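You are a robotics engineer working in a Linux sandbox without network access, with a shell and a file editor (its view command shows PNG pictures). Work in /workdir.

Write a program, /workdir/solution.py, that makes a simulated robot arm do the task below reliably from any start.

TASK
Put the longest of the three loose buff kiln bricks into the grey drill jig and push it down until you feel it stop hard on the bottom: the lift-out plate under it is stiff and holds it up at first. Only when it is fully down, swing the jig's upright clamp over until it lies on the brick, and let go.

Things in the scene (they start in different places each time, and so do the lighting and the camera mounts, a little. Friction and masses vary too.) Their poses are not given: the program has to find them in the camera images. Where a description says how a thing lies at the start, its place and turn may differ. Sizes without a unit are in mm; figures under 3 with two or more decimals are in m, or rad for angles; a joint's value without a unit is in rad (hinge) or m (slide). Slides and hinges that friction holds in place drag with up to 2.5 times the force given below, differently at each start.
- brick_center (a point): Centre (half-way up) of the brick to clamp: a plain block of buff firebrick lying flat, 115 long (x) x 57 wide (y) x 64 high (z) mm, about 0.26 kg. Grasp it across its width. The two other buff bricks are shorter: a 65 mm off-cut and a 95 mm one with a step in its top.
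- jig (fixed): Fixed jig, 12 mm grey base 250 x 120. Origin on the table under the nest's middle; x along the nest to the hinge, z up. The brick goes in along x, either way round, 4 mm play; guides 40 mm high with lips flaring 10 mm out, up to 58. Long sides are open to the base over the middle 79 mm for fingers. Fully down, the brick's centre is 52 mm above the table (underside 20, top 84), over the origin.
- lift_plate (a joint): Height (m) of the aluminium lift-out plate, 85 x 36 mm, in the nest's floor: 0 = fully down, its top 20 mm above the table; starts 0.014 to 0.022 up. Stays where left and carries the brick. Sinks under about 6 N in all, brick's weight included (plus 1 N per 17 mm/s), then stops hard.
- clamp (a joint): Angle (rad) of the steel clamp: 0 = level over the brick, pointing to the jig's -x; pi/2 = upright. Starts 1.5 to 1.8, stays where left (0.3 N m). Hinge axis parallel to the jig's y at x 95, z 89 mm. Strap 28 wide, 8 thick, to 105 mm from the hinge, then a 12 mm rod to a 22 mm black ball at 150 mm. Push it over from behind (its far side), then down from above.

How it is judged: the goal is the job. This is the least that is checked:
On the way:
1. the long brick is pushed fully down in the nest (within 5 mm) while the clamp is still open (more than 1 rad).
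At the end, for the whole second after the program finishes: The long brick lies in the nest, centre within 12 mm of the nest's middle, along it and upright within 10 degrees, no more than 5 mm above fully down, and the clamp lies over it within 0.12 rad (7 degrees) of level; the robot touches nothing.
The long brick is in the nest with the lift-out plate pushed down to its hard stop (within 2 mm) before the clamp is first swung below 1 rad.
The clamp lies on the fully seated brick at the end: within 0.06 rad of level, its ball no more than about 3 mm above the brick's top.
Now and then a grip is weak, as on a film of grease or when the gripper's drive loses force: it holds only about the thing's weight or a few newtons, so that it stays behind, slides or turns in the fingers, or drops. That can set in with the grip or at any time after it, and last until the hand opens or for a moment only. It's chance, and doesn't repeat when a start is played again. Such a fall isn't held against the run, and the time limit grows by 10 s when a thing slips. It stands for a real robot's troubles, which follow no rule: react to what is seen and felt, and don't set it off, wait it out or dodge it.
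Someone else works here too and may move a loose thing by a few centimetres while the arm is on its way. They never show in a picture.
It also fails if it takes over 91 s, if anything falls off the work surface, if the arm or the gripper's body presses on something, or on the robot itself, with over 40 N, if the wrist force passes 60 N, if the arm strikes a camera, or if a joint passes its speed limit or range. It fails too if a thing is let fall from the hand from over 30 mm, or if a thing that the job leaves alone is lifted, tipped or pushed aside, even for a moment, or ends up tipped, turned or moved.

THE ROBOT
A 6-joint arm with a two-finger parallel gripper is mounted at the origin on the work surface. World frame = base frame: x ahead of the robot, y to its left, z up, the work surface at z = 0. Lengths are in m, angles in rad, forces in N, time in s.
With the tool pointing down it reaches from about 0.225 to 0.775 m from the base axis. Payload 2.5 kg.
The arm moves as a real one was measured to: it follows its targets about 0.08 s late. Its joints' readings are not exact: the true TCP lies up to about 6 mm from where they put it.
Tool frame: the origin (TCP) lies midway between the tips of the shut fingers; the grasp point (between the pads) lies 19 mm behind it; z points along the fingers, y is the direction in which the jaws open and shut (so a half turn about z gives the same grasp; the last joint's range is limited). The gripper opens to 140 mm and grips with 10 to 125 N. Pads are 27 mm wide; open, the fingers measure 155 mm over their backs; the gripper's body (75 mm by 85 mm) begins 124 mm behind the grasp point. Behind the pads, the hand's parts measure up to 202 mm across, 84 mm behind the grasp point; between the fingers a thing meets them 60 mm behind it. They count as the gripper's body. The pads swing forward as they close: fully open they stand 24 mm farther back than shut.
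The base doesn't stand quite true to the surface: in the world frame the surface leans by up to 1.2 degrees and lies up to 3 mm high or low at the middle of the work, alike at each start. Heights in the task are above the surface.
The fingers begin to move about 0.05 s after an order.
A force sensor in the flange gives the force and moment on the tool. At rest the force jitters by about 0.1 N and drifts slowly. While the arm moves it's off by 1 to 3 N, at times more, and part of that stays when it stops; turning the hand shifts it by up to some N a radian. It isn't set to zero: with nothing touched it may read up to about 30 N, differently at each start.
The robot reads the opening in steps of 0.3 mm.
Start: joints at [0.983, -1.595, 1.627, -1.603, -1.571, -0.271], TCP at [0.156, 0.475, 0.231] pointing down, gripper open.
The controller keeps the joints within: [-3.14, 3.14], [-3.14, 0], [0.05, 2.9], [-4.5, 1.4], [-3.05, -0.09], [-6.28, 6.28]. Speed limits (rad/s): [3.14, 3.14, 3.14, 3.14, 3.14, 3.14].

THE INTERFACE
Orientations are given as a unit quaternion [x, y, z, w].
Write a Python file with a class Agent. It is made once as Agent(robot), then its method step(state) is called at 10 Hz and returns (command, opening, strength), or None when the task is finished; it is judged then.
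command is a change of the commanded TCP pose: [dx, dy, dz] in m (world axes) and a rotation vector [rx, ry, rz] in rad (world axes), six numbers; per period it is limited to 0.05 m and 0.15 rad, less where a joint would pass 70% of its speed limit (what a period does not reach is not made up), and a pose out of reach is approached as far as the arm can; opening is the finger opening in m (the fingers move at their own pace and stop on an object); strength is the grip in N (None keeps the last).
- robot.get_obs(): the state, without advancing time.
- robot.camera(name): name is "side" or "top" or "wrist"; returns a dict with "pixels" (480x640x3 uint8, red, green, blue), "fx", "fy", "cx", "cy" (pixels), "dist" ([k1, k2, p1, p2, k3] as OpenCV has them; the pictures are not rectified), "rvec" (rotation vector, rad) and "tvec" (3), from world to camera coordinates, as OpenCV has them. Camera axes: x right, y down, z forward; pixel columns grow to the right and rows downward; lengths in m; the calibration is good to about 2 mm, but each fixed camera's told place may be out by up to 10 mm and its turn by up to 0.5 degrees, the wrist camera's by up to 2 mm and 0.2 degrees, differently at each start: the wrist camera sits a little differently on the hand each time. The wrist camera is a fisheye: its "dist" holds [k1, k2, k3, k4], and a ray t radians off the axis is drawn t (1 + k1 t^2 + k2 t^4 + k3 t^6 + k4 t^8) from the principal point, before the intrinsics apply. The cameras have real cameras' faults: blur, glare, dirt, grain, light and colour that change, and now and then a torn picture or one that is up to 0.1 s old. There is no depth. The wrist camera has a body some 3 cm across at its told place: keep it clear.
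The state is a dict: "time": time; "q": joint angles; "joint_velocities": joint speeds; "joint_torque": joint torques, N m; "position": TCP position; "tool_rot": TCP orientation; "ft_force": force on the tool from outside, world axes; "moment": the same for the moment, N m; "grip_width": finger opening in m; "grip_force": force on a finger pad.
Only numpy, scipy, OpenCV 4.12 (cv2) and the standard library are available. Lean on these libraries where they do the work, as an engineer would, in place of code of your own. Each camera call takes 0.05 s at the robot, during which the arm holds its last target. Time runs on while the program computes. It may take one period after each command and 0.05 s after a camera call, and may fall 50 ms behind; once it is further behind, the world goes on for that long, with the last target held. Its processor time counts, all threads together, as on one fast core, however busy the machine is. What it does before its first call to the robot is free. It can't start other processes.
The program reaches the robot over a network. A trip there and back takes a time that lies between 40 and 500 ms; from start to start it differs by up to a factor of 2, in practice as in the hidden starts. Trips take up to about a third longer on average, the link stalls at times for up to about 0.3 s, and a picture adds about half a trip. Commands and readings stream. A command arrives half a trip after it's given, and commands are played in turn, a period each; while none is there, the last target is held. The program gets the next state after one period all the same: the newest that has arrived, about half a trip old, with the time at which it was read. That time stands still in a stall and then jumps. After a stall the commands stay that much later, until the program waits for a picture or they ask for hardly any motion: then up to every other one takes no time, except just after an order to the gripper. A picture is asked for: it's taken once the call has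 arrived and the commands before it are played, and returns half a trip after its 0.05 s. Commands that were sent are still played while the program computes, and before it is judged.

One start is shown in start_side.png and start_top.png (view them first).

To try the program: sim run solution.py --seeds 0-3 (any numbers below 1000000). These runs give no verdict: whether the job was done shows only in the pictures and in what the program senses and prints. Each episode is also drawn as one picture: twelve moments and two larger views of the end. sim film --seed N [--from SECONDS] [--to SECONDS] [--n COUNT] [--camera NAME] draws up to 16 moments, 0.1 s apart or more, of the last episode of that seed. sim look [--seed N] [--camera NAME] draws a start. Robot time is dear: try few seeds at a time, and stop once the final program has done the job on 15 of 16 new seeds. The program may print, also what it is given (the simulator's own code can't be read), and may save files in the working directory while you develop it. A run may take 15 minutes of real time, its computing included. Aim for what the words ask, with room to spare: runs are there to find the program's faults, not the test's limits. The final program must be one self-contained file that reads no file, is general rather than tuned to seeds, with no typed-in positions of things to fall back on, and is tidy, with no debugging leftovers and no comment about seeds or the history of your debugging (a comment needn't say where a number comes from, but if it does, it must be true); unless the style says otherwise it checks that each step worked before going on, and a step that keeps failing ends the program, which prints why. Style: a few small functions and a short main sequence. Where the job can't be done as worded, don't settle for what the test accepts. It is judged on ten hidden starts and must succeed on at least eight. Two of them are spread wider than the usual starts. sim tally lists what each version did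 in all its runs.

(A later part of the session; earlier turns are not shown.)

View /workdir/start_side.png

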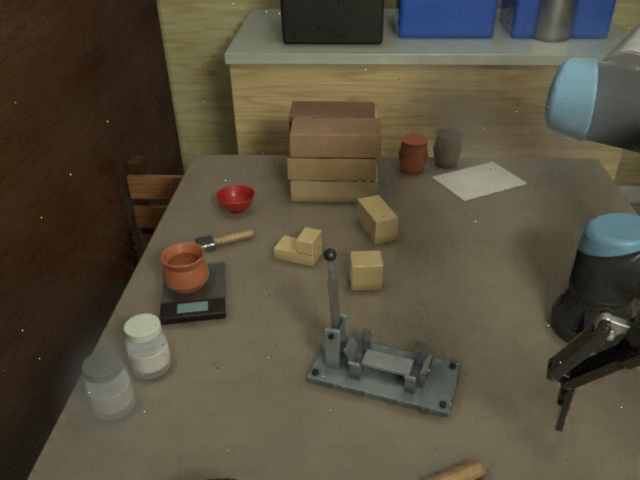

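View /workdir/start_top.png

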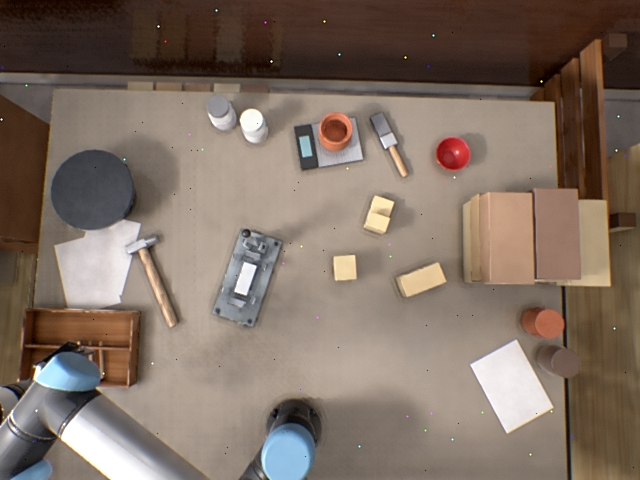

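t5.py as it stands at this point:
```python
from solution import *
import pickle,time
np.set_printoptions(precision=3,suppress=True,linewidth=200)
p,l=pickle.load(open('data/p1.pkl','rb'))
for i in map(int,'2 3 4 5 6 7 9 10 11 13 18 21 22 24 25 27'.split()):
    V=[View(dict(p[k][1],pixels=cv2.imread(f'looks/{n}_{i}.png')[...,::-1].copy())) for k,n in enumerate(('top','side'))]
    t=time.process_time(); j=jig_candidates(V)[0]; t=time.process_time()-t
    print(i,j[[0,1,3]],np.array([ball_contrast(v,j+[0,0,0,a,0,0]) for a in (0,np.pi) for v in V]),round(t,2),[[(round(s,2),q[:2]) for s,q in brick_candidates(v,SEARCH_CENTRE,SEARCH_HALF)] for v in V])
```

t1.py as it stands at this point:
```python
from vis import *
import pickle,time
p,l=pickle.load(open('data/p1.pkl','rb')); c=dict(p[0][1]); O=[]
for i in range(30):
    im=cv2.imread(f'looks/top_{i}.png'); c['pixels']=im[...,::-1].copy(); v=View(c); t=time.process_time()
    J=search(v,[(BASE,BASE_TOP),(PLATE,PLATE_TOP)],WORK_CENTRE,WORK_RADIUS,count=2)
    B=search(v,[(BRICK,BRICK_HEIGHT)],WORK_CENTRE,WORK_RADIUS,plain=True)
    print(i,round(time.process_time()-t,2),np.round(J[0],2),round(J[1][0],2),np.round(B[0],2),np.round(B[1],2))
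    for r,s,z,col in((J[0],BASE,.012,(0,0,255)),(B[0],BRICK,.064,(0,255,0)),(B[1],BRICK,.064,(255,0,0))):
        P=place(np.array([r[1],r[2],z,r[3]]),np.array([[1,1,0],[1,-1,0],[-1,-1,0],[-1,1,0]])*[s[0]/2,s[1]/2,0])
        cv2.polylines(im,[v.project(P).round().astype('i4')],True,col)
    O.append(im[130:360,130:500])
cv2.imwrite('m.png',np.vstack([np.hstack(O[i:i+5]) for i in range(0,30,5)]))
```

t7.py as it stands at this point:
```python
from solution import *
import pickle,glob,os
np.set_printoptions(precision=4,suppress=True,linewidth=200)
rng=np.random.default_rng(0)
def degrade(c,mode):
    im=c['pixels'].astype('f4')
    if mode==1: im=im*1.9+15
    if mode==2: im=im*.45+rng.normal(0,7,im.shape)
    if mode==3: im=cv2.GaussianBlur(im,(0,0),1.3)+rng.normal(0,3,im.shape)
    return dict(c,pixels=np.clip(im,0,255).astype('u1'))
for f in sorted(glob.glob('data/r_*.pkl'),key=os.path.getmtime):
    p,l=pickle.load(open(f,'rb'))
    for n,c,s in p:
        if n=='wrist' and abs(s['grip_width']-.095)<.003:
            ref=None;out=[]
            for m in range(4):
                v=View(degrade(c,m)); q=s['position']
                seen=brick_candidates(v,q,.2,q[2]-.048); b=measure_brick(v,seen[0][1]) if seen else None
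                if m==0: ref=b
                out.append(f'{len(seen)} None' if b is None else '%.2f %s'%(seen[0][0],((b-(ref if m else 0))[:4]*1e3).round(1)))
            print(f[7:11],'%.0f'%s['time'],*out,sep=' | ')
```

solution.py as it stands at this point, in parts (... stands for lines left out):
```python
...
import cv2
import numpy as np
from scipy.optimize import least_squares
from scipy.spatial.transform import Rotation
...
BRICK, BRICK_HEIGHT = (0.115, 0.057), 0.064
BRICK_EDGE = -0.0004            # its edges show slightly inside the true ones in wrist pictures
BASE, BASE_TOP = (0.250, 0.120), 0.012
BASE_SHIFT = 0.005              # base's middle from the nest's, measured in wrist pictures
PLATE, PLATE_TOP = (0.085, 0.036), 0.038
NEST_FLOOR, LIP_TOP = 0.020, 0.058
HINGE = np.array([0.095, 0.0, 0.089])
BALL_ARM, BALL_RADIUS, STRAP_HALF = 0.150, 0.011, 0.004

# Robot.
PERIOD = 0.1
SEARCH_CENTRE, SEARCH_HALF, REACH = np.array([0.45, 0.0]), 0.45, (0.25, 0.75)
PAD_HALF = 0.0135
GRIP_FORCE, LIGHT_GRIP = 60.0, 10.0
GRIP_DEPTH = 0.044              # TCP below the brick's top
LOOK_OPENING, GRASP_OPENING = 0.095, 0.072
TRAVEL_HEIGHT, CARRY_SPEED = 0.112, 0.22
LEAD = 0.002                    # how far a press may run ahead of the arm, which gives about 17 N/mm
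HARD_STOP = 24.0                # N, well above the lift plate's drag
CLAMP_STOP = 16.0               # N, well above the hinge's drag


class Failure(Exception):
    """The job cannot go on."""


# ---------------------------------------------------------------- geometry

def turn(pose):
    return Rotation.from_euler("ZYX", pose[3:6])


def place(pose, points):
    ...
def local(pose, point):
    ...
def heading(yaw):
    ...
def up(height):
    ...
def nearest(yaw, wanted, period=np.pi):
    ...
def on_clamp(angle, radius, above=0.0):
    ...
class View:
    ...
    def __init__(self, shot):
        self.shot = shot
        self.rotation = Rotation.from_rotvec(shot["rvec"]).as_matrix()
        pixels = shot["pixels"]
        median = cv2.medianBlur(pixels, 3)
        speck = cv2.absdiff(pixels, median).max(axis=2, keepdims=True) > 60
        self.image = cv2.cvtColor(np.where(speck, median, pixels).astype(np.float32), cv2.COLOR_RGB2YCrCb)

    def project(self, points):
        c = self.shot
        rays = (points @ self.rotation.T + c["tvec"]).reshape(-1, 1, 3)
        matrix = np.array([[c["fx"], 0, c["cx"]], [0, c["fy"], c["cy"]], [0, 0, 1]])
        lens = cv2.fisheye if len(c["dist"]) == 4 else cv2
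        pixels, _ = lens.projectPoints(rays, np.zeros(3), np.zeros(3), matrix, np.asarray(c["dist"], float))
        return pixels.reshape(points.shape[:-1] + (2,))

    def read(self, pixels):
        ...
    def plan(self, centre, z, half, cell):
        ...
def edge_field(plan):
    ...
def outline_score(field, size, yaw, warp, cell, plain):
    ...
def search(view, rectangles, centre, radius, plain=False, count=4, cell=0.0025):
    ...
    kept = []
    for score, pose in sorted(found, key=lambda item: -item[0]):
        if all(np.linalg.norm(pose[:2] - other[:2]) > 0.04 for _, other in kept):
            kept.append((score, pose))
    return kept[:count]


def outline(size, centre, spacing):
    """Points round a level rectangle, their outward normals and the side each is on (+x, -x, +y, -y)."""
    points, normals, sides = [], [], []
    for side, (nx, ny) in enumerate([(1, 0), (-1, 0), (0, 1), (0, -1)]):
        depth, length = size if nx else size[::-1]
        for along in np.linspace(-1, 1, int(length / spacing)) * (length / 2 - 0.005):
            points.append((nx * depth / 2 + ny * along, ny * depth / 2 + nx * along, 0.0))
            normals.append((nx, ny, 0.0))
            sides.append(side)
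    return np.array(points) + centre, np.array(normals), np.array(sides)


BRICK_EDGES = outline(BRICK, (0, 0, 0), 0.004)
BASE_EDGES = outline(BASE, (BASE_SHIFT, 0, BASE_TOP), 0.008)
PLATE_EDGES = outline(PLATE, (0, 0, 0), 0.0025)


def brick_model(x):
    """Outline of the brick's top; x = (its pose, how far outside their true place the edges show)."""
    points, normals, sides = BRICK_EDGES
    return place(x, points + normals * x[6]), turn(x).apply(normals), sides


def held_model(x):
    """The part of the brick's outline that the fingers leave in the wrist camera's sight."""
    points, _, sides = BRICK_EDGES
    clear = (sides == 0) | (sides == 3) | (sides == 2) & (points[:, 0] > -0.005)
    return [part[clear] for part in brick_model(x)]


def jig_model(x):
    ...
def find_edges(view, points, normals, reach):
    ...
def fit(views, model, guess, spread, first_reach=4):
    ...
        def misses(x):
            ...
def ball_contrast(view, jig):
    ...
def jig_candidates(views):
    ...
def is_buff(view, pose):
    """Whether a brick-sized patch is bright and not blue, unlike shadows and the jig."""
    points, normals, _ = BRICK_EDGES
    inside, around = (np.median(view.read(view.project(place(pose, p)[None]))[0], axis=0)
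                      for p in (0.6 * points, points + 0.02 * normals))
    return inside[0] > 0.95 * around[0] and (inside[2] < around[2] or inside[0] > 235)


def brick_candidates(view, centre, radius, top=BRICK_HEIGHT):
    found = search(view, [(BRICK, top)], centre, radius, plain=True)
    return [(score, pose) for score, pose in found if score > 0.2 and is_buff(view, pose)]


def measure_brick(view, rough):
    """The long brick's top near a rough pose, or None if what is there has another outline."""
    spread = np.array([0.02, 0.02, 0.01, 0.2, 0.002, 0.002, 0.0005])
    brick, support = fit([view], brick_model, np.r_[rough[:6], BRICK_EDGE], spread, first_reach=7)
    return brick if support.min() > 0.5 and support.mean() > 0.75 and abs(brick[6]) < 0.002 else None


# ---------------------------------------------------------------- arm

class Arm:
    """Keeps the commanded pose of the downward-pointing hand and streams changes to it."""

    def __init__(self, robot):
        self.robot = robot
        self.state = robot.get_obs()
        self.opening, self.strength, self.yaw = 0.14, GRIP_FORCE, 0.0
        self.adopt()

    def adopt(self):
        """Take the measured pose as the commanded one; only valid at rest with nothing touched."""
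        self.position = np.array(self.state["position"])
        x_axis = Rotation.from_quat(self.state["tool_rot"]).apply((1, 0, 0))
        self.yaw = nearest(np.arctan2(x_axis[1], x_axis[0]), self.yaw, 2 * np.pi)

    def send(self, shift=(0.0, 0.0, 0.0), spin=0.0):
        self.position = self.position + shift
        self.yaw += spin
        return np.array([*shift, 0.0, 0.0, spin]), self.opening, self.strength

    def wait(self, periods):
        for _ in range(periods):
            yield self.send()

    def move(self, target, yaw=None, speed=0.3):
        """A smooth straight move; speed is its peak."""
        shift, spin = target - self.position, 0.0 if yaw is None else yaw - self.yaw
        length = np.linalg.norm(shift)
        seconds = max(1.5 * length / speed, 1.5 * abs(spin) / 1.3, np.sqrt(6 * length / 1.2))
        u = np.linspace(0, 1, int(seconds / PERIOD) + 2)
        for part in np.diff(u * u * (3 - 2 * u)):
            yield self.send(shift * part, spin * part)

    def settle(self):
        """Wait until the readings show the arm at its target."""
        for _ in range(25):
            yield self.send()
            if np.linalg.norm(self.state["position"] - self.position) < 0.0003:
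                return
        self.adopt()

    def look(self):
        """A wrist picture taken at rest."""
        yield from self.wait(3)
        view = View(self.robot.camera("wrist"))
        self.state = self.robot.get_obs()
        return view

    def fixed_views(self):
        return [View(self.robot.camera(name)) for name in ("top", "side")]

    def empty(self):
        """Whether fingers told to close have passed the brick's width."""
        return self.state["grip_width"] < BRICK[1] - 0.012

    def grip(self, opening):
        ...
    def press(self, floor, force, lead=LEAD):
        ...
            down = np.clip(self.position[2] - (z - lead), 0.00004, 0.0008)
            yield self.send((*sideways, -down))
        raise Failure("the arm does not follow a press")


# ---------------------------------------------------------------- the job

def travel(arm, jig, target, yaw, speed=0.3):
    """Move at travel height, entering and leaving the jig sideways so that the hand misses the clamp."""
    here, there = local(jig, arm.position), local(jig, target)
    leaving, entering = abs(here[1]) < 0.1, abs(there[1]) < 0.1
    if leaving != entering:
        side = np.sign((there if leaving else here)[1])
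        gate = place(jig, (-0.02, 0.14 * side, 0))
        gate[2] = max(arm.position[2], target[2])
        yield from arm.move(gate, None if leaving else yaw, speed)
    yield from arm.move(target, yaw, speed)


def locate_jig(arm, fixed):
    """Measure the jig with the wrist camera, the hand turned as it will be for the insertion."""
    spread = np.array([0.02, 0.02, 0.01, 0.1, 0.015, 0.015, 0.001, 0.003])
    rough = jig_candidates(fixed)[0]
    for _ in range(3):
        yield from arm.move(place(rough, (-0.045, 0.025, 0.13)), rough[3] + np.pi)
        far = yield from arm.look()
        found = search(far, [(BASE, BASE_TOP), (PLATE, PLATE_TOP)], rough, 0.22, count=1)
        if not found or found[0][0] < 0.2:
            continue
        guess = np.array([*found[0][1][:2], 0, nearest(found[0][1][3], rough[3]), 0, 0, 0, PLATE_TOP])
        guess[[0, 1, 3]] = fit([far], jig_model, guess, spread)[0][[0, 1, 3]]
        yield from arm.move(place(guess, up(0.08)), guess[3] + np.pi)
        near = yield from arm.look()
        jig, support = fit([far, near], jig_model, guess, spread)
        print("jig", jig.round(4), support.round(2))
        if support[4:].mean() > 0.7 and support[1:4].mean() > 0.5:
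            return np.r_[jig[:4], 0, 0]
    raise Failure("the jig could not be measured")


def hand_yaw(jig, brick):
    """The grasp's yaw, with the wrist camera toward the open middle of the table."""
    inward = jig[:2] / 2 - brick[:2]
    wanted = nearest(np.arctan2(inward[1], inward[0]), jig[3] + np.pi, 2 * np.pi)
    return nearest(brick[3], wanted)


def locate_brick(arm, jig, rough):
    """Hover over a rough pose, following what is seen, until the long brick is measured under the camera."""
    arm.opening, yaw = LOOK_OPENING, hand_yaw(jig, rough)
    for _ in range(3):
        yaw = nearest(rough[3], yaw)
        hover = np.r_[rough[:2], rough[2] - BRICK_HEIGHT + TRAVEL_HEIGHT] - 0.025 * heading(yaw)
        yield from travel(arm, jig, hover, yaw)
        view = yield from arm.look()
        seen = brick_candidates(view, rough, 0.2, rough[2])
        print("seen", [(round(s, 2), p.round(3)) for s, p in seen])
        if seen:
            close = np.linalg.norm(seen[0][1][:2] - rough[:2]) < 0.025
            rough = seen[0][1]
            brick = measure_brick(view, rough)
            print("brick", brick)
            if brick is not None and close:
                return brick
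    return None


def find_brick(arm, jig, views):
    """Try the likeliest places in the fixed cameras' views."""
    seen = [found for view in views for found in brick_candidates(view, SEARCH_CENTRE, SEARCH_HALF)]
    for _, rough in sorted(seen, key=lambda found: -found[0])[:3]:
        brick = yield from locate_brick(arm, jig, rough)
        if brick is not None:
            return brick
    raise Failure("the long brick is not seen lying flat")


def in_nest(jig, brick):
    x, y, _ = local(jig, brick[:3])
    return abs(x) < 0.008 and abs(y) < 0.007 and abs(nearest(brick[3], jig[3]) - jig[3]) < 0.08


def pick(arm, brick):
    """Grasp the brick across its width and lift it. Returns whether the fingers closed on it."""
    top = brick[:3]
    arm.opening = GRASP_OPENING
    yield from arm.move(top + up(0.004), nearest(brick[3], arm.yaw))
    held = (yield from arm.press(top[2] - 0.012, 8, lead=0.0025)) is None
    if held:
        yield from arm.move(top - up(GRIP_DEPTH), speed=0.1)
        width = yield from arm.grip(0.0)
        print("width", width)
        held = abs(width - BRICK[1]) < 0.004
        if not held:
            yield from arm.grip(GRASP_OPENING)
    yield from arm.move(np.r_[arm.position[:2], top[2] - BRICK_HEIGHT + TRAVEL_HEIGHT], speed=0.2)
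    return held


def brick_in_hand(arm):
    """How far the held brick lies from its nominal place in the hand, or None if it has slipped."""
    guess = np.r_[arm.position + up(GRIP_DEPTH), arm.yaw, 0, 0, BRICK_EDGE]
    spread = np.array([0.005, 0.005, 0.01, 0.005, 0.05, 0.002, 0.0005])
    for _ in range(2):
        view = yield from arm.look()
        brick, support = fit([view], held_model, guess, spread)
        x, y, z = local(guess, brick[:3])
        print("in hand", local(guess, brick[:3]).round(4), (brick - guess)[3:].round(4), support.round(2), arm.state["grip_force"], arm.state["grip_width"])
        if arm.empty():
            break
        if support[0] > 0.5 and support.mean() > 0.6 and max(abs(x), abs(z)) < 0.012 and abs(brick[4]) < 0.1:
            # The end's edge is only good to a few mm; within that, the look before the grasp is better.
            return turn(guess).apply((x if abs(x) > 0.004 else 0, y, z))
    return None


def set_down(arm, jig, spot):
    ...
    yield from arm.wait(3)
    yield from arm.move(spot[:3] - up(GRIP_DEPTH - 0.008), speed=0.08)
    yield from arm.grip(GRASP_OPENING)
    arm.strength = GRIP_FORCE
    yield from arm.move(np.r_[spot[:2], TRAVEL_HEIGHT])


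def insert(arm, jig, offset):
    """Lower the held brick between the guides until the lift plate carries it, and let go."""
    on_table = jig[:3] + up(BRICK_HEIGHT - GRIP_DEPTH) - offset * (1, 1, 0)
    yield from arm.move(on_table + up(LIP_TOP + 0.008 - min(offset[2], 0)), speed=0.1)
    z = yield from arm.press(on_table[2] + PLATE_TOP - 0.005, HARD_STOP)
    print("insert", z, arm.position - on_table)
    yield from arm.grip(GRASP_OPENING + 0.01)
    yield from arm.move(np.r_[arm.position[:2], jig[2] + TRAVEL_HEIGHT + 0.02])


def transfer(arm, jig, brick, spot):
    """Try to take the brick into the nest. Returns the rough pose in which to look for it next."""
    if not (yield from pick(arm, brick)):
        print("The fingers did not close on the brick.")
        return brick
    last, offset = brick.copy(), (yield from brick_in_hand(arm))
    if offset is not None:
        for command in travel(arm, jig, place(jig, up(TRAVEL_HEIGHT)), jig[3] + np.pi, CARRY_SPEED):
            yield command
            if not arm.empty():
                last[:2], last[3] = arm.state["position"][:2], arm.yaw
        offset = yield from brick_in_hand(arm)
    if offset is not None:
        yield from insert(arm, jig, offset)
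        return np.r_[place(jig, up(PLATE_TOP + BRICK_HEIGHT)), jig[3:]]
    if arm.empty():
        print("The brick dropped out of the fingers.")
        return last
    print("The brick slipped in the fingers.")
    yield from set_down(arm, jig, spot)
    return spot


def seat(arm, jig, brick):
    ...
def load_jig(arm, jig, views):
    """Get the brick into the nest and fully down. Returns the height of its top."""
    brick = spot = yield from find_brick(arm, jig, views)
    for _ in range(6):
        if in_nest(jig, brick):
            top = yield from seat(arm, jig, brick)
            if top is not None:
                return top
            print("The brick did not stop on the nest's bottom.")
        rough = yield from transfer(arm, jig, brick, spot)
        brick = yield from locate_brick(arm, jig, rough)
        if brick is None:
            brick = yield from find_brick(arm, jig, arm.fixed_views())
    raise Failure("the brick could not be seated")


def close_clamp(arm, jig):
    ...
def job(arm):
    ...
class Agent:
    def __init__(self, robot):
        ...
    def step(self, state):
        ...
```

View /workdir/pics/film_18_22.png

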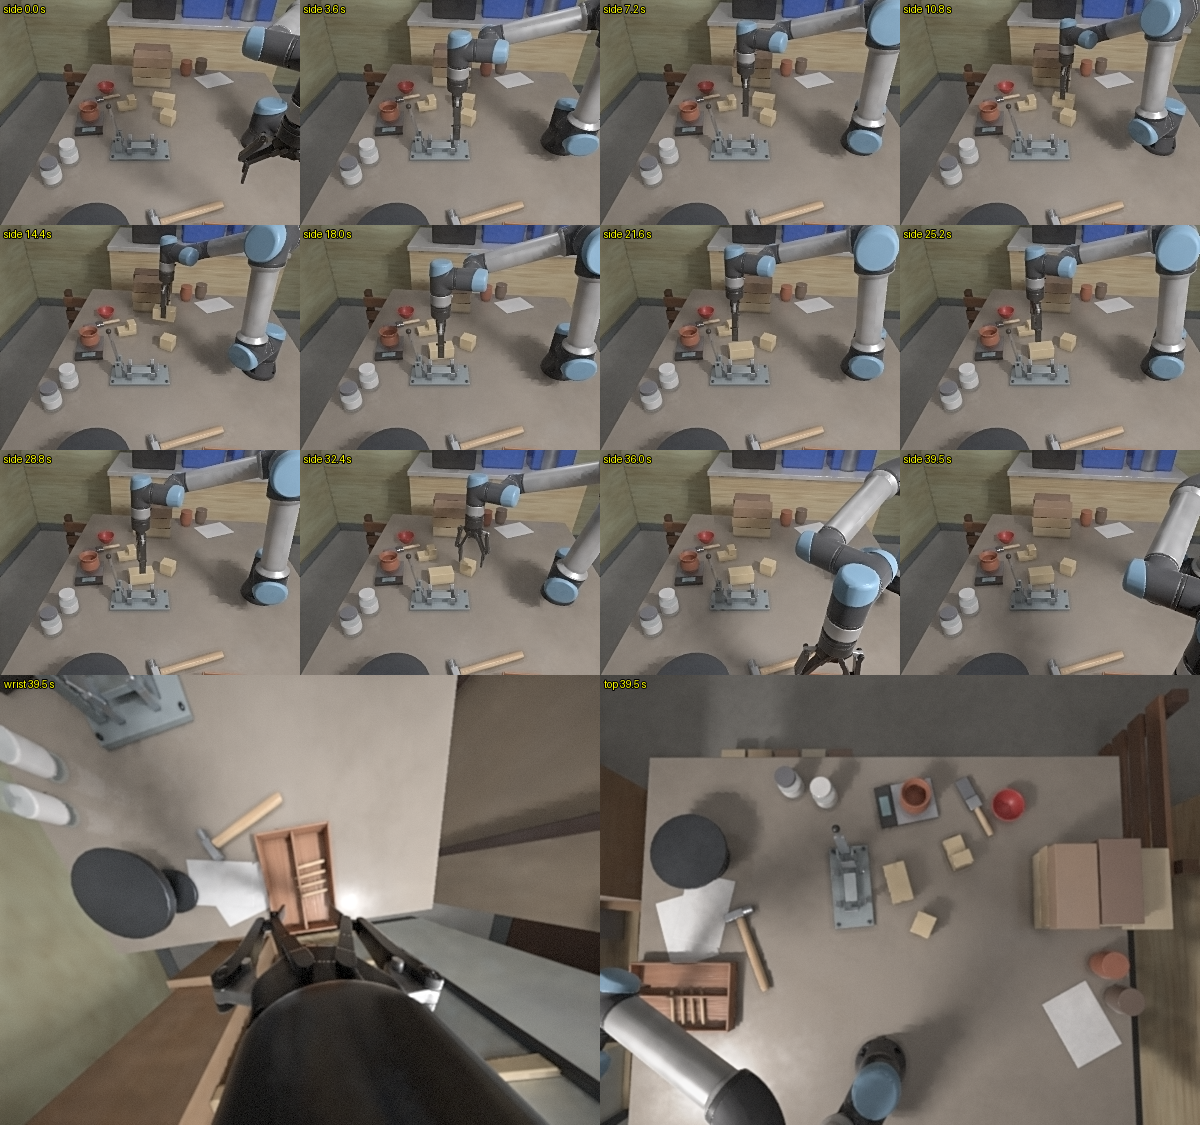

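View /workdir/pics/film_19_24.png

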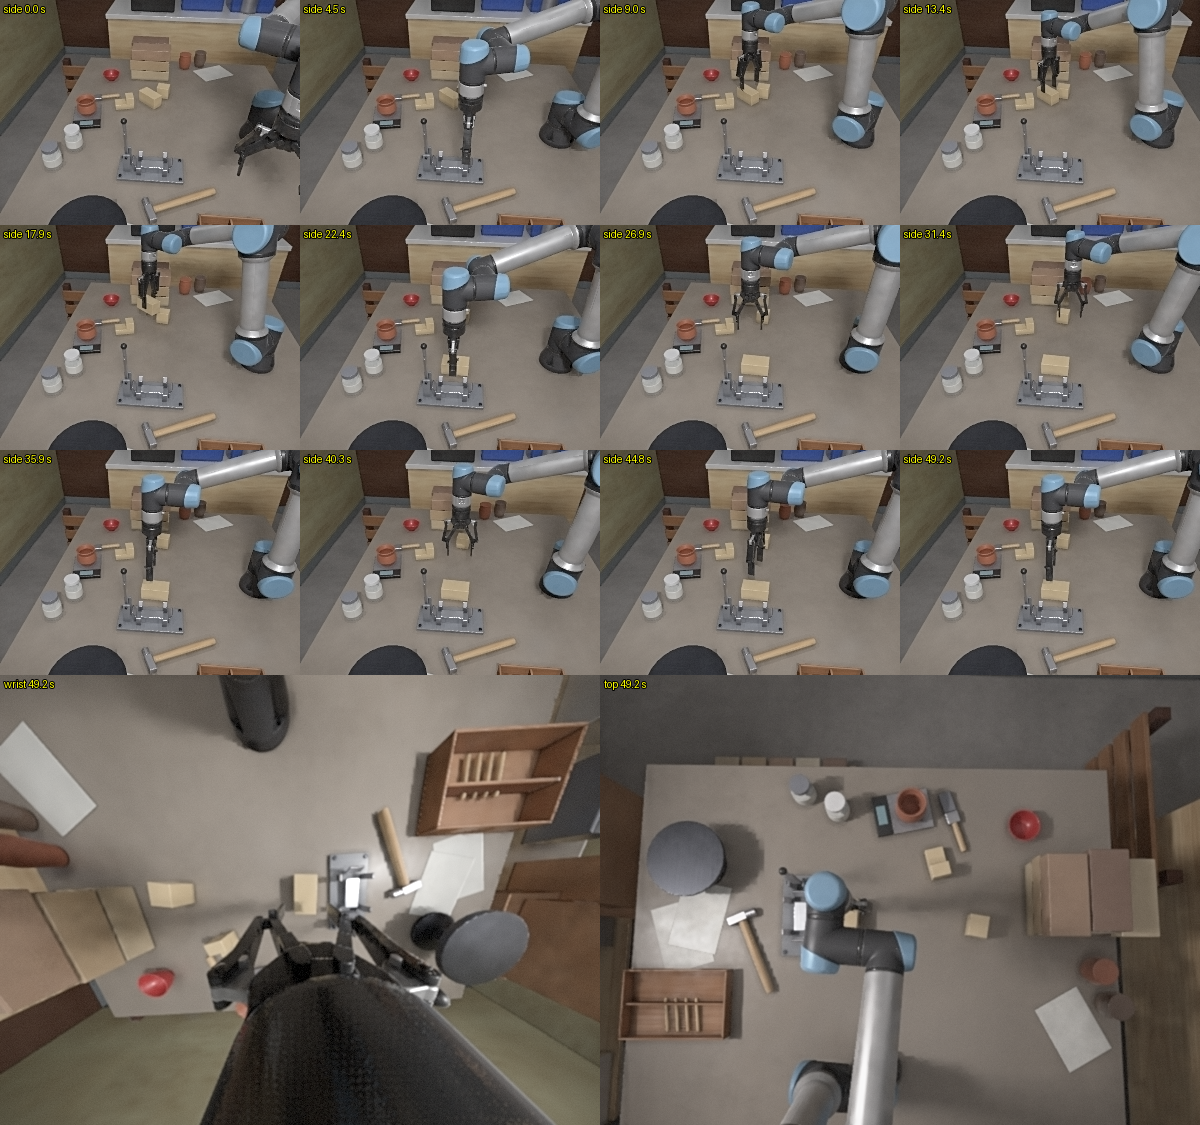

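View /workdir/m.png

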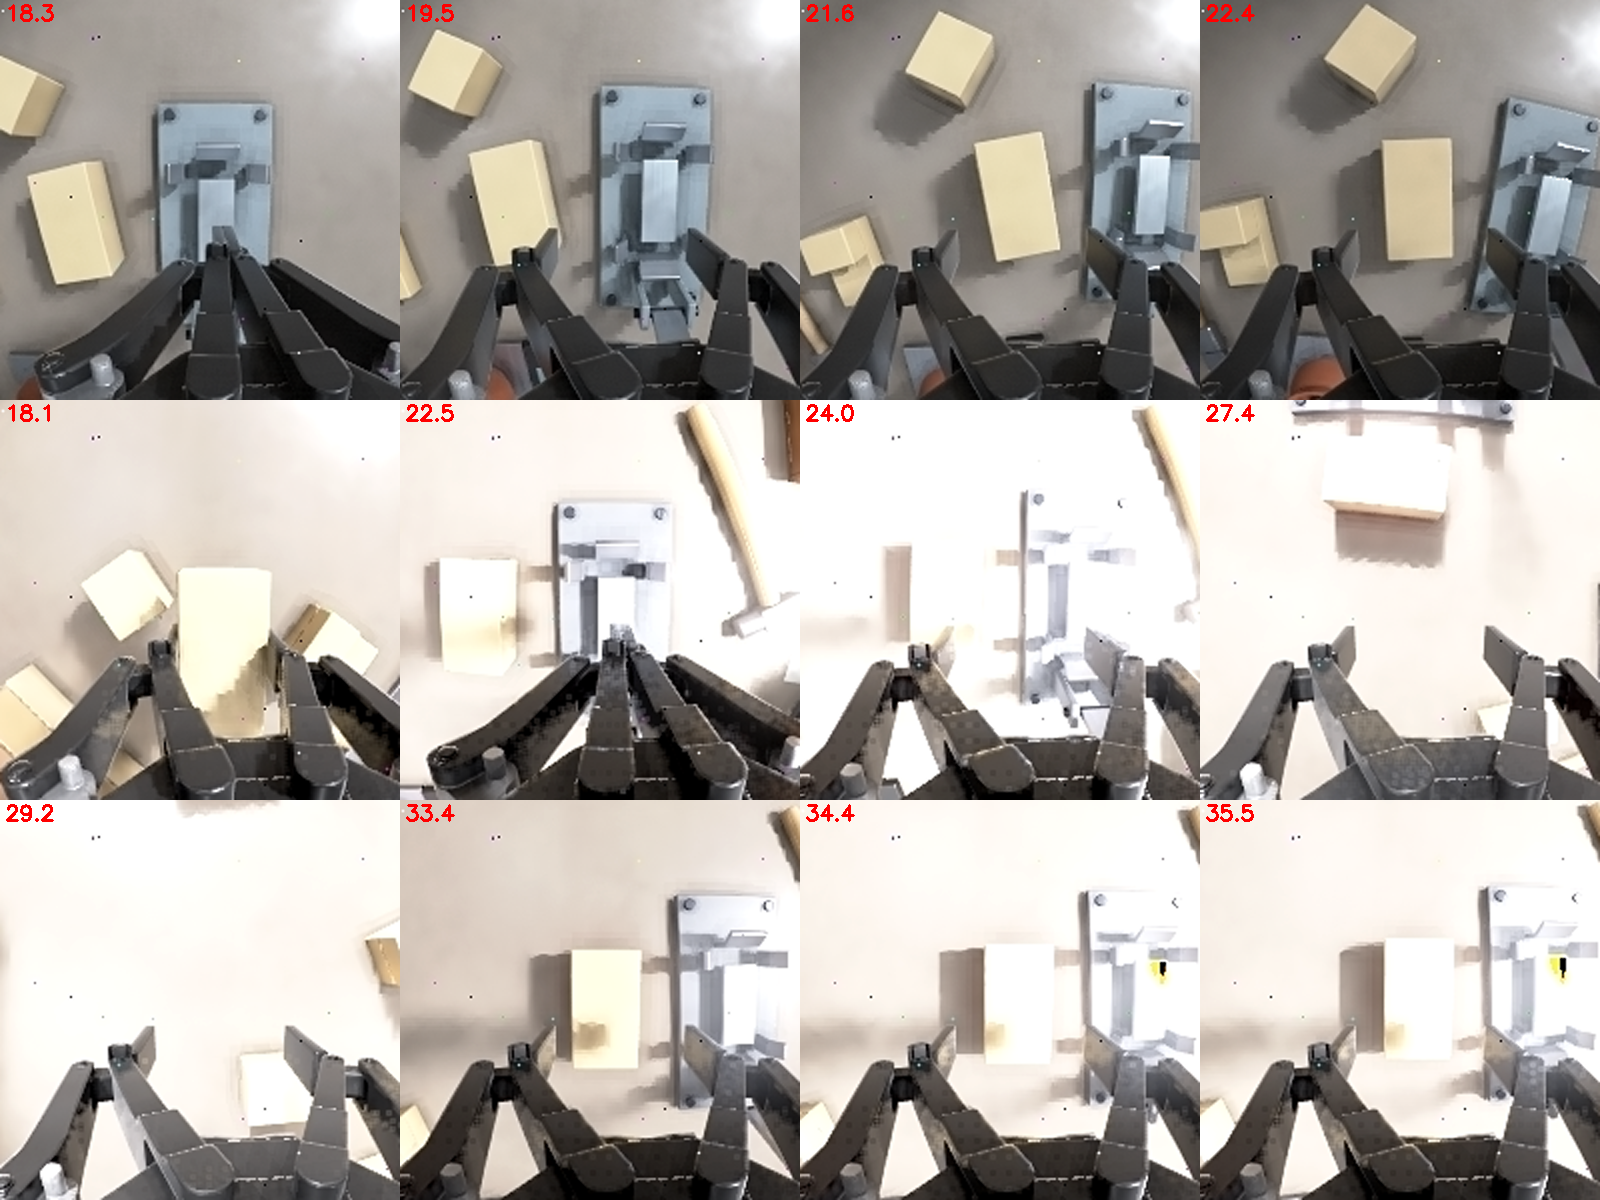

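```bash
cd /workdir; python3 - <<'E'
import pickle,cv2,numpy as np,glob
for f in glob.glob('data/r_*.pkl'):
    p,l=pickle.load(open(f,'rb')); print(f,[int(np.median(c['pixels'][150:270,260:380,1])) for n,c,s in p if n=='wrist'])
p,l=pickle.load(open('data/r_8902.pkl','rb'))
W=[c['pixels'][...,::-1] for n,c,s in p if n=='wrist']
I=[W[i] for i in (0,1,2,3,6,10)]
a=np.hstack([cv2.resize(w,(320,240)) for w in I])
b=np.hstack([cv2.resize(w[140:300,240:400],(320,320)) for w in I])
c=np.clip((b.astype('f4')-205)*5,0,255).astype('u1')
cv2.imwrite('m.png',np.vstack([a,b,c]))
E
```

View /workdir/m.png

```text
data/r_cc3b.pkl [162, 158, 124, 123, 161, 158, 153, 135, 156, 156, 158, 202, 221, 153, 162, 154, 138]
data/r_6071.pkl [244, 175, 148, 140, 172, 172, 170, 178, 161]
data/r_4f4e.pkl [186, 175, 178, 177, 192, 187, 199]
data/r_7c65.pkl [184, 231, 163, 160, 171, 161]
data/r_5c7f.pkl [161, 193, 162, 150, 160, 169, 141]
data/r_b1b5.pkl [193, 174, 173, 235, 177, 176]
data/r_3666.pkl [147, 148, 141, 148, 147, 195, 190]
data/r_7a79.pkl [170, 187, 245, 197, 175, 168, 176]
data/r_f8ba.pkl [122, 120, 114, 122, 157, 142]
data/r_95e0.pkl [184, 168, 174, 162, 157, 182]
data/r_7556.pkl [157, 153, 148, 153, 127, 176]
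data/r_4638.pkl [192, 183, 222, 195, 181, 181, 173, 174, 183, 185]
data/r_e8d4.pkl [164, 145, 195, 170, 194, 137, 158]
data/r_8902.pkl [242, 244, 172, 226, 227, 247, 255, 249, 253, 212, 250, 247, 246, 247, 253, 248, 248, 255]
data/r_664a.pkl [160, 147, 170, 164, 124, 150, 220]
data/r_2d0f.pkl [188, 177, 161, 162, 187, 180]
data/r_3dc2.pkl [119, 165, 152, 166, 176, 176]
```

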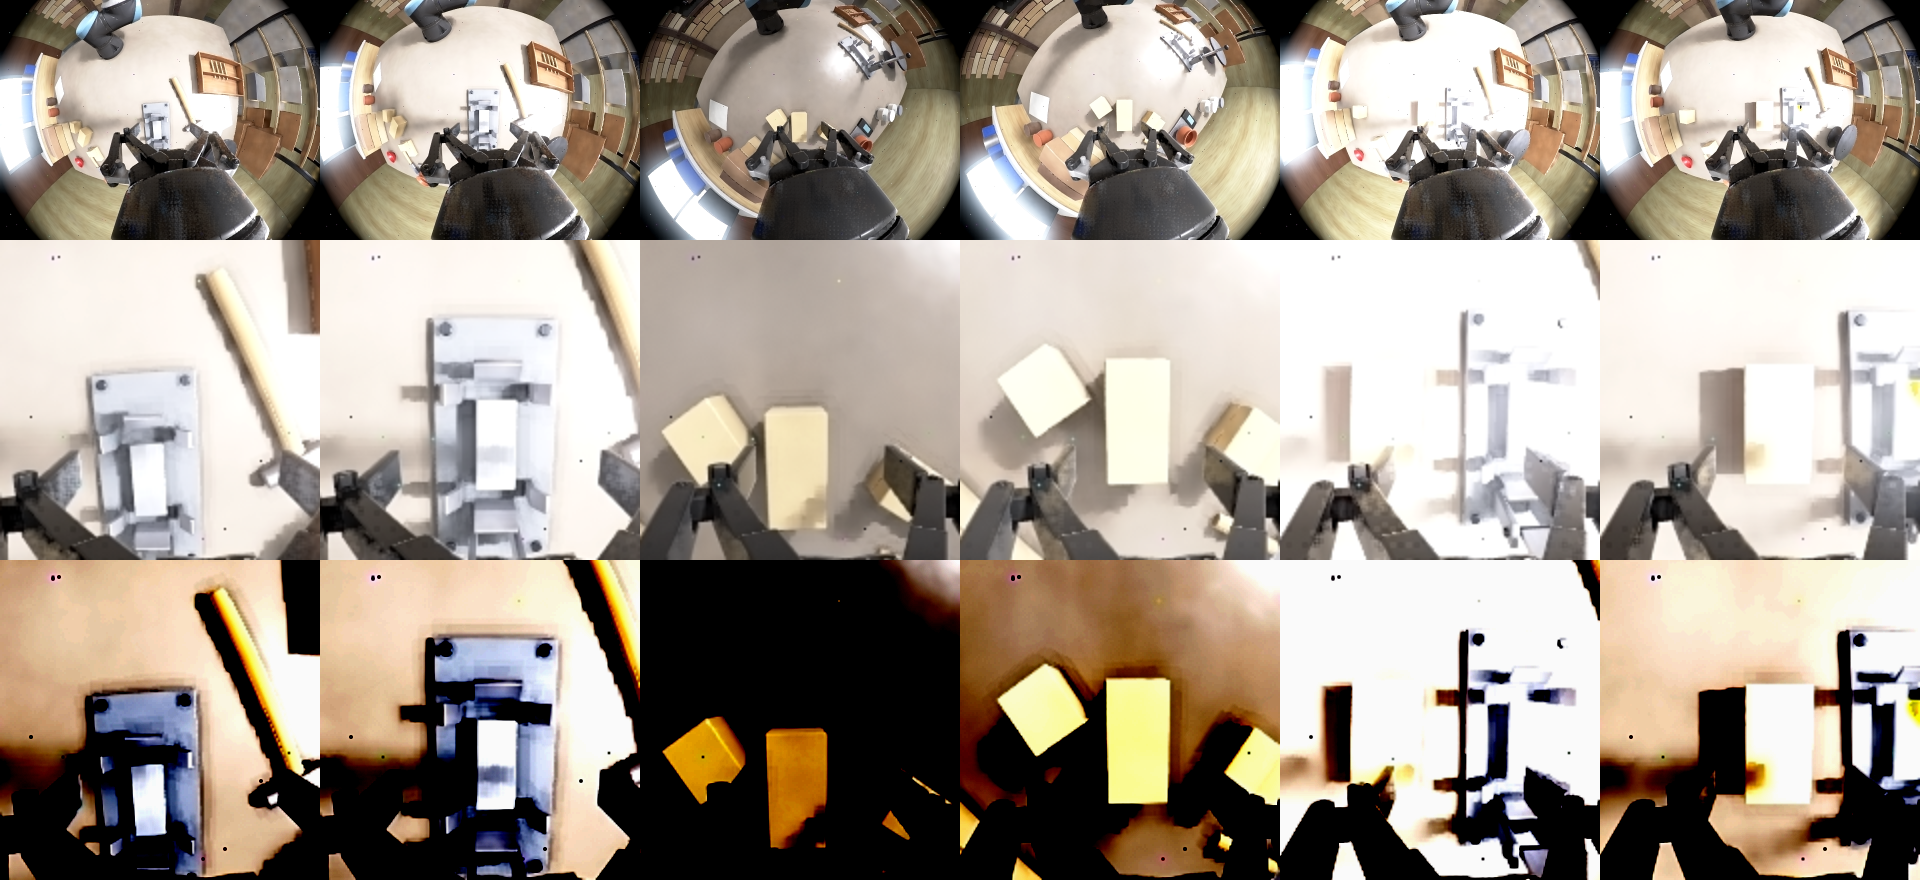

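```bash
cd /workdir; python3 - <<'E'
s=open('solution.py').read()
def rep(a,b):
    global s
    assert a in s,a
    s=s.replace(a,b)
def between(a,b,new):
    global s
    i=s.index(a); j=s.index(b,i); s=s[:i]+new+s[j:]
between("        self.image = cv2.cvtColor","\n    def project",'''        pixels = np.where(speck, median, pixels).astype(np.float32)
        self.brightness = np.median(pixels[150:270, 260:380])
        if self.brightness > WASHED_OUT:        # bring out the faint edges that are left near white
            pixels += 3 * np.maximum(pixels - WASHED_OUT, 0)
        self.image = cv2.cvtColor(pixels, cv2.COLOR_RGB2YCrCb)
''')
rep("\n\n\nclass Failure","\nWASHED_OUT = 220                # grey level in the middle of an overexposed picture\n\n\nclass Failure")
between("def brick_model","def held_model",'''def brick_model(x):
    """Outline of the brick's top; x = (its pose, how far outside their true place the edges show, its width)."""
    points, normals, sides = BRICK_EDGES
    return place(x, points * (1, x[7] / BRICK[1], 1) + normals * x[6]), turn(x).apply(normals), sides


''')
between("def brick_candidates","# ------",'''def brick_candidates(view, centre, radius, top=BRICK_HEIGHT):
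    """Places [(score, pose)] that look like the long brick, upright or on its side, best first."""
    found = [item for size in (BRICK, (BRICK[0], BRICK_HEIGHT))
             for item in search(view, [(size, top)], centre, radius, plain=True)]
    return best_apart([(score, pose) for score, pose in found if score > 0.33 and is_buff(view, pose)])


def measure_brick(view, rough):
    """The parameters of brick_model near a rough pose, or None if what is there has another outline."""
    spread = np.array([0.02, 0.02, 0.01, 0.2, 0.002, 0.002, 0.0005, 0.01])
    brick, _ = fit([view], brick_model, np.r_[rough[:6], BRICK_EDGE, 0.06], spread, first_reach=7)
    brick[6:], spread[7] = (BRICK_EDGE, BRICK_HEIGHT if on_side(brick[7]) else BRICK[1]), 0.00001
    brick, support = fit([view], brick_model, brick, spread, first_reach=2.5)
    return brick if support.min() > 0.5 and support.mean() > 0.75 and abs(brick[6]) < 0.002 else None


def on_side(width):
    return width > (BRICK[1] + BRICK_HEIGHT) / 2


''')
between("    kept = []\n","def outline(",'''    return best_apart(found)[:count]


def best_apart(found):
    """Sort [(score, pose)] best first and drop the repeats of a place."""
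    kept = []
    for score, pose in sorted(found, key=lambda item: -item[0]):
        if all(np.linalg.norm(pose[:2] - other[:2]) > 0.04 for _, other in kept):
            kept.append((score, pose))
    return kept


''')
between("class Arm","    def wait",'''class Arm:
    """Keeps the hand's commanded pose and streams changes to it.

    The hand points down; yaw is the direction of its camera side, toward which it may lean.
    """

    def __init__(self, robot):
        self.robot = robot
        self.state = robot.get_obs()
        self.opening, self.strength, self.yaw = FULL_OPENING, GRIP_FORCE, 0.0
        self.adopt()

    def adopt(self):
        """Take the measured pose as the commanded one; only valid at rest with nothing touched."""
        self.position = np.array(self.state["position"])
        yaw, self.lean, _ = Rotation.from_quat(self.state["tool_rot"]).as_euler("ZYX")
        self.yaw = nearest(yaw, self.yaw, 2 * np.pi)

    def send(self, shift=(0.0, 0.0, 0.0), spin=0.0, tip=0.0):
        before = Rotation.from_euler("ZY", (self.yaw, self.lean))
        self.position, self.yaw, self.lean = self.position + shift, self.yaw + spin, self.lean + tip
        change = Rotation.from_euler("ZY", (self.yaw, self.lean)) * before.inv()
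        return np.r_[shift, change.as_rotvec()], self.opening, self.strength

''')
between("    def move","    def settle",'''    def move(self, target, yaw=None, lean=None, speed=0.3):
        """A smooth straight move; speed is its peak."""
        shift = target - self.position
        spin = 0.0 if yaw is None else yaw - self.yaw
        tip = 0.0 if lean is None else lean - self.lean
        length = np.linalg.norm(shift)
        seconds = max(1.5 * max(length / speed, abs(spin) / 1.2, abs(tip) / 0.6), np.sqrt(5 * length))
        u = np.linspace(0, 1, int(seconds / PERIOD) + 2)
        for part in np.diff(u * u * (3 - 2 * u)):
            yield self.send(shift * part, spin * part, tip * part)

''')
between("    def look","    def fixed_views",'''    def look(self):
        """A wrist picture taken at rest; the darkest of three if they are overexposed."""
        views = []
        while len(views) < 3 and all(view.brightness > WASHED_OUT for view in views):
            yield from self.wait(1 if views else 3)
            views.append(View(self.robot.camera("wrist")))
        self.state = self.robot.get_obs()
        return min(views, key=lambda view: view.brightness)

''')
rep("LOOK_OPENING, GRASP_OPENING = 0.095, 0.072","FULL_OPENING, LOOK_OPENING, GRASP_OPENING = 0.14, 0.095, 0.072")
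between("def travel","def locate_jig",'''def travel(arm, jig, target, yaw, speed=0.3):
    """Move at travel height, entering and leaving the jig sideways so that the hand misses the clamp."""
    sides = [np.sign(y) * (abs(y) > 0.1) for _, y, _ in (local(jig, arm.position), local(jig, target))]
    if sides[0] != sides[1]:
        for side in filter(None, sides):
            gate = np.r_[place(jig, (-0.02, 0.14 * side, 0))[:2], max(arm.position[2], target[2])]
            yield from arm.move(gate, jig[3] + np.pi, speed=speed)
    yield from arm.move(target, yaw, speed=speed)


''')
between("def locate_brick","def in_nest",'''def locate_brick(arm, jig, rough):
    """Hover over a rough pose, following what is seen, until the long brick is measured under the camera."""
    arm.opening, yaw = LOOK_OPENING, hand_yaw(jig, rough)
    for _ in range(4):
        yaw = nearest(rough[3], yaw)
        hover = np.r_[rough[:2], rough[2] - BRICK_HEIGHT + TRAVEL_HEIGHT] - 0.025 * heading(yaw)
        yield from travel(arm, jig, hover, yaw)
        view = yield from arm.look()
        seen = brick_candidates(view, rough, 0.18, rough[2])
        print("seen", [(round(s, 2), p.round(3)) for s, p in seen], view.brightness)
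        if seen:
            brick = measure_brick(view, seen[0][1])
            print("brick", brick)
            if brick is not None and np.linalg.norm(brick[:2] - rough[:2]) < 0.012:
                return brick
            rough = seen[0][1]
    return None


def find_brick(arm, jig, views):
    """Try the likeliest places in the fixed cameras' views."""
    seen = [item for view in views for item in brick_candidates(view, SEARCH_CENTRE, SEARCH_HALF)]
    for _, rough in best_apart(seen)[:3]:
        brick = yield from locate_brick(arm, jig, rough)
        if brick is not None:
            return brick
    raise Failure("the long brick is not seen lying flat")


def on_jig(jig, brick):
    x, y, _ = local(jig, brick[:3])
    return abs(x) < BASE[0] / 2 and abs(y) < BASE[1] / 2


''')
rep("    return abs(x) < 0.008 and abs(y) < 0.007 and abs(nearest(brick[3], jig[3]) - jig[3]) < 0.08","    aligned = abs(nearest(brick[3], jig[3]) - jig[3]) < 0.08 and not on_side(brick[7])\n    return aligned and abs(x) < 0.008 and abs(y) < 0.007")
rep("    arm.opening = GRASP_OPENING\n","    arm.opening = GRASP_OPENING + brick[7] - BRICK[1]\n")
rep("held = abs(width - BRICK[1]) < 0.004\n        if not held:\n            yield from arm.grip(GRASP_OPENING)","held = abs(width - brick[7]) < 0.004\n        if not held:\n            yield from arm.grip(width + 0.015)")
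rep("arm.yaw, 0, 0, BRICK_EDGE]","arm.yaw, 0, 0, BRICK_EDGE, BRICK[1]]")
rep("0.05, 0.002, 0.0005])\n    for","0.05, 0.002, 0.0005, 0.00001])\n    for")
rep("held_model, guess, spread)","held_model, guess, spread, first_reach=6)")
rep("        if arm.empty():\n            break","        if arm.empty() or on_side(arm.state[\"grip_width\"]):\n            break")
rep("def insert(",'''def roll_upright(arm, jig, brick):
    """Take a brick that lies on its side by its ends and give it a quarter turn about its length.

    The hand leans 45 degrees away from the jig to take it and, after a half turn, again to put it down.
    """
    away = brick[:3] - jig[:3]
    yaw = nearest(brick[3] + np.pi / 2, np.arctan2(away[1], away[0]))
    yaw = nearest(yaw, jig[3] + np.pi, 2 * np.pi)
    grasp = brick[:3] - up(BRICK[1] / 2) - 0.016 * (heading(yaw) + up(1))
    arm.opening = FULL_OPENING
    yield from arm.move(grasp + up(0.1), yaw, np.pi / 4)
    yield from arm.move(grasp + up(0.01), speed=0.15)
    yield from arm.press(grasp[2], 8, lead=0.003)
    if abs((yield from arm.grip(0.0)) - BRICK[0]) < 0.006:
        yield from arm.move(grasp + up(0.05))
        yield from arm.move(arm.position, yaw - np.copysign(np.pi, yaw - jig[3] - np.pi), -np.pi / 4)
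        yield from arm.move(grasp + up(0.01), speed=0.1)
        yield from arm.press(grasp[2], 6, lead=0.003)
    yield from arm.grip(FULL_OPENING)
    yield from arm.move(grasp + up(0.07))
    yield from arm.move(np.r_[brick[:2], TRAVEL_HEIGHT], lean=0.0)


def insert(''')
rep('''        rough = yield from transfer(arm, jig, brick, spot)
        brick = yield from locate_brick(arm, jig, rough)
''','''        if on_side(brick[7]) and not on_jig(jig, brick):
            print("The brick lies on its side.")
            yield from roll_upright(arm, jig, brick)
        else:
            brick = yield from transfer(arm, jig, brick, spot)
        brick = yield from locate_brick(arm, jig, brick)
''')
open('solution.py','w').write(s)
E
sed -i 's/for m in range(4)/for m in (0,2)/' t7.py; python3 t7.py | cut -c1-120 | grep -E "8902|cc3b|3666|7a79|None"; python3 - <<'E'
from solution import *
import pickle
np.set_printoptions(precision=3,suppress=True,linewidth=200)
for f in ('8902','cc3b'):
  p,l=pickle.load(open(f'data/r_{f}.pkl','rb'))
  for n,c,s in p:
    if n=='wrist' and s['time']>19:
        v=View(c); seen=brick_candidates(v,s['position'],.18); print(f,round(s['time']),v.brightness,[round(a,2) for a,_ in seen],seen and measure_brick(v,seen[0][1]))
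p,l=pickle.load(open('data/p1.pkl','rb'))
for i in range(30):
    v=View(dict(p[0][1],pixels=cv2.imread(f'looks/top_{i}.png')[...,::-1].copy()))
    print(i,[(round(s,2),q[:2]) for s,q in brick_candidates(v,SEARCH_CENTRE,SEARCH_HALF)])
E
```

```text
7a79 | 9 | 0.72 [ 549.4 -233.2   74.7  870.5] | 0 None
7a79 | 10 | 0.72 [ 548.3 -236.5   69.5  866.4] | 0.64 [-0.1 -0.  -0.6  0.3]
7a79 | 34 | 0.58 [ 518.8  241.5   83.8 -128.6] | 0.52 [ 0.1  0.1 -0.1  0.6]
3666 | 10 | 0.72 [ 546.1 -152.1   65.6  970.4] | 0.60 [0.1 0.1 0.5 2. ]
3666 | 36 | 0.41 [ 488.2   99.8   92.3 -263.6] | 0.38 [-0.1 -0.   0.2  0.5]
3666 | 37 | 0.45 [ 488.4   99.8   92.  -260.3] | 0.42 [-0.  -0.   0.2  3.1]
4638 | 23 | 0.38 [ 500.9 -113.5   64.5 -739.3] | 0 None
cc3b | 9 | 0.81 [ 441.  -277.4   65.5 -176.5] | 0.68 [-0.  -0.2  2.1  2.1]
cc3b | 19 | 0 None | 0 None
cc3b | 22 | 0.45 [544.  -51.5  55.2 286.1] | 0.39 [ 0.  -0.   0.7  1.4]
cc3b | 22 | 0.46 [543.9 -51.6  55.8 283.2] | 0.40 [-0.1 -0.1  0.1 -0.8]
cc3b | 24 | 0.43 [544.1 -51.4  55.8 289.7] | 0.40 [ 0.1  0.  -0.  -0.6]
cc3b | 25 | 0.50 [543.9 -51.7  56.2 283.8] | 0.45 [ 0.1  0.1  1.  -2.4]
cc3b | 26 | 0.48 [543.8 -51.7  55.5 284.7] | 0.40 [-0.1  0.   0.3  4.1]
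cc3b | 28 | 0 None | 0 None
cc3b | 31 | 0 None | 0 None
cc3b | 31 | 0 None | 0 None
cc3b | 35 | 0 None | 0 None
cc3b | 37 | 0 None | 0 None
cc3b | 38 | 0 None | 0 None
8902 23 246.0 [] []
8902 24 255.0 [] []
8902 27 249.0 [] []
8902 29 253.0 [] []
8902 33 210.0 [] []
8902 34 249.0 [0.41] [ 0.456  0.091  0.057 -0.036 -0.    -0.    -0.001  0.064]
8902 35 247.0 [0.36] [ 0.456  0.091  0.058 -0.042 -0.     0.    -0.     0.064]
8902 38 244.0 [] []
8902 41 247.0 [] []
8902 43 253.0 [] []
8902 46 247.0 [0.38] [ 0.457  0.091  0.053 -0.033  0.     0.     0.     0.064]
8902 47 247.0 [0.38] [ 0.456  0.091  0.056 -0.036  0.     0.    -0.     0.064]
8902 48 255.0 [] []
cc3b 19 157.0 [] []
cc3b 22 152.0 [0.47] [ 0.544 -0.052  0.055  0.286 -0.    -0.    -0.     0.064]
cc3b 22 134.0 [0.52] [ 0.544 -0.052  0.056  0.282  0.    -0.    -0.001  0.064]
cc3b 24 154.0 [0.43] [ 0.544 -0.051  0.056  0.29   0.    -0.    -0.     0.064]
cc3b 25 154.0 [0.5] [ 0.544 -0.052  0.056  0.284 -0.    -0.    -0.     0.064]
cc3b 26 157.0 [0.48] [ 0.544 -0.052  0.056  0.285 -0.    -0.    -0.     0.064]
cc3b 28 201.0 [] []
cc3b 31 220.0 [] []
cc3b 31 153.0 [] []
cc3b 35 162.0 [] []
cc3b 37 154.0 [] []
cc3b 38 138.0 [] []
0 [(0.69, array([ 0.4  , -0.345])), (0.4, array([0.398, 0.126]))]
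1 [(0.7, array([ 0.375, -0.2  ])), (0.38, array([0.479, 0.1  ]))]
2 [(0.76, array([ 0.444, -0.321]))]
3 [(0.73, array([ 0.504, -0.155])), (0.37, array([0.53 , 0.143]))]
4 [(0.65, array([ 0.397, -0.193]))]
5 [(0.79, array([ 0.488, -0.161]))]
6 [(0.74, array([ 0.404, -0.272])), (0.42, array([0.525, 0.132]))]
7 [(0.73, array([ 0.522, -0.348]))]
8 [(0.59, array([ 0.4  , -0.273])), (0.35, array([0.494, 0.112]))]
9 [(0.69, array([ 0.486, -0.111]))]
10 [(0.58, array([ 0.47 , -0.346])), (0.38, array([0.416, 0.006]))]
11 [(0.68, array([ 0.656, -0.341])), (0.37, array([ 0.456, -0.269]))]
12 [(0.71, array([ 0.445, -0.152])), (0.34, array([0.474, 0.166]))]
13 [(0.73, array([ 0.55 , -0.211]))]
14 [(0.75, array([ 0.427, -0.314])), (0.35, array([0.263, 0.448]))]
15 [(0.78, array([ 0.436, -0.28 ])), (0.36, array([0.12, 0.45]))]
16 [(0.78, array([ 0.413, -0.131]))]
17 [(0.73, array([ 0.551, -0.258])), (0.4, array([0.513, 0.024]))]
18 [(0.75, array([ 0.598, -0.174])), (0.37, array([0.374, 0.405]))]
19 [(0.66, array([ 0.528, -0.143]))]
20 [(0.74, array([ 0.395, -0.194])), (0.44, array([0.483, 0.161]))]
21 [(0.79, array([ 0.632, -0.211]))]
22 [(0.68, array([ 0.456, -0.283]))]
23 [(0.74, array([ 0.574, -0.237])), (0.46, array([0.145, 0.45 ])), (0.43, array([0.233, 0.45 ]))]
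24 [(0.79, array([ 0.492, -0.223]))]
25 [(0.69, array([ 0.487, -0.244])), (0.34, array([0.145, 0.45 ]))]
26 [(0.78, array([ 0.555, -0.235])), (0.48, array([0.275, 0.45 ])), (0.46, array([0.23, 0.45]))]
27 [(0.69, array([ 0.563, -0.026])), (0.37, array([0.4  , 0.166]))]
28 [(0.51, array([ 0.551, -0.115]))]
29 [(0.85, array([ 0.534, -0.098])), (0.48, array([0.513, 0.075]))]
Traceback (most recent call last):
  File "/workdir/t7.py", line 20, in <module>
    out.append(f'{len(seen)} None' if b is None else '%.2f %s'%(seen[0][0],((b-(ref if m else 0))[:4]*1e3).round(1)))
                                                                             ~^^~~~~~~~~~~~~~~~~
TypeError: unsupported operand type(s) for -: 'float' and 'NoneType'
```

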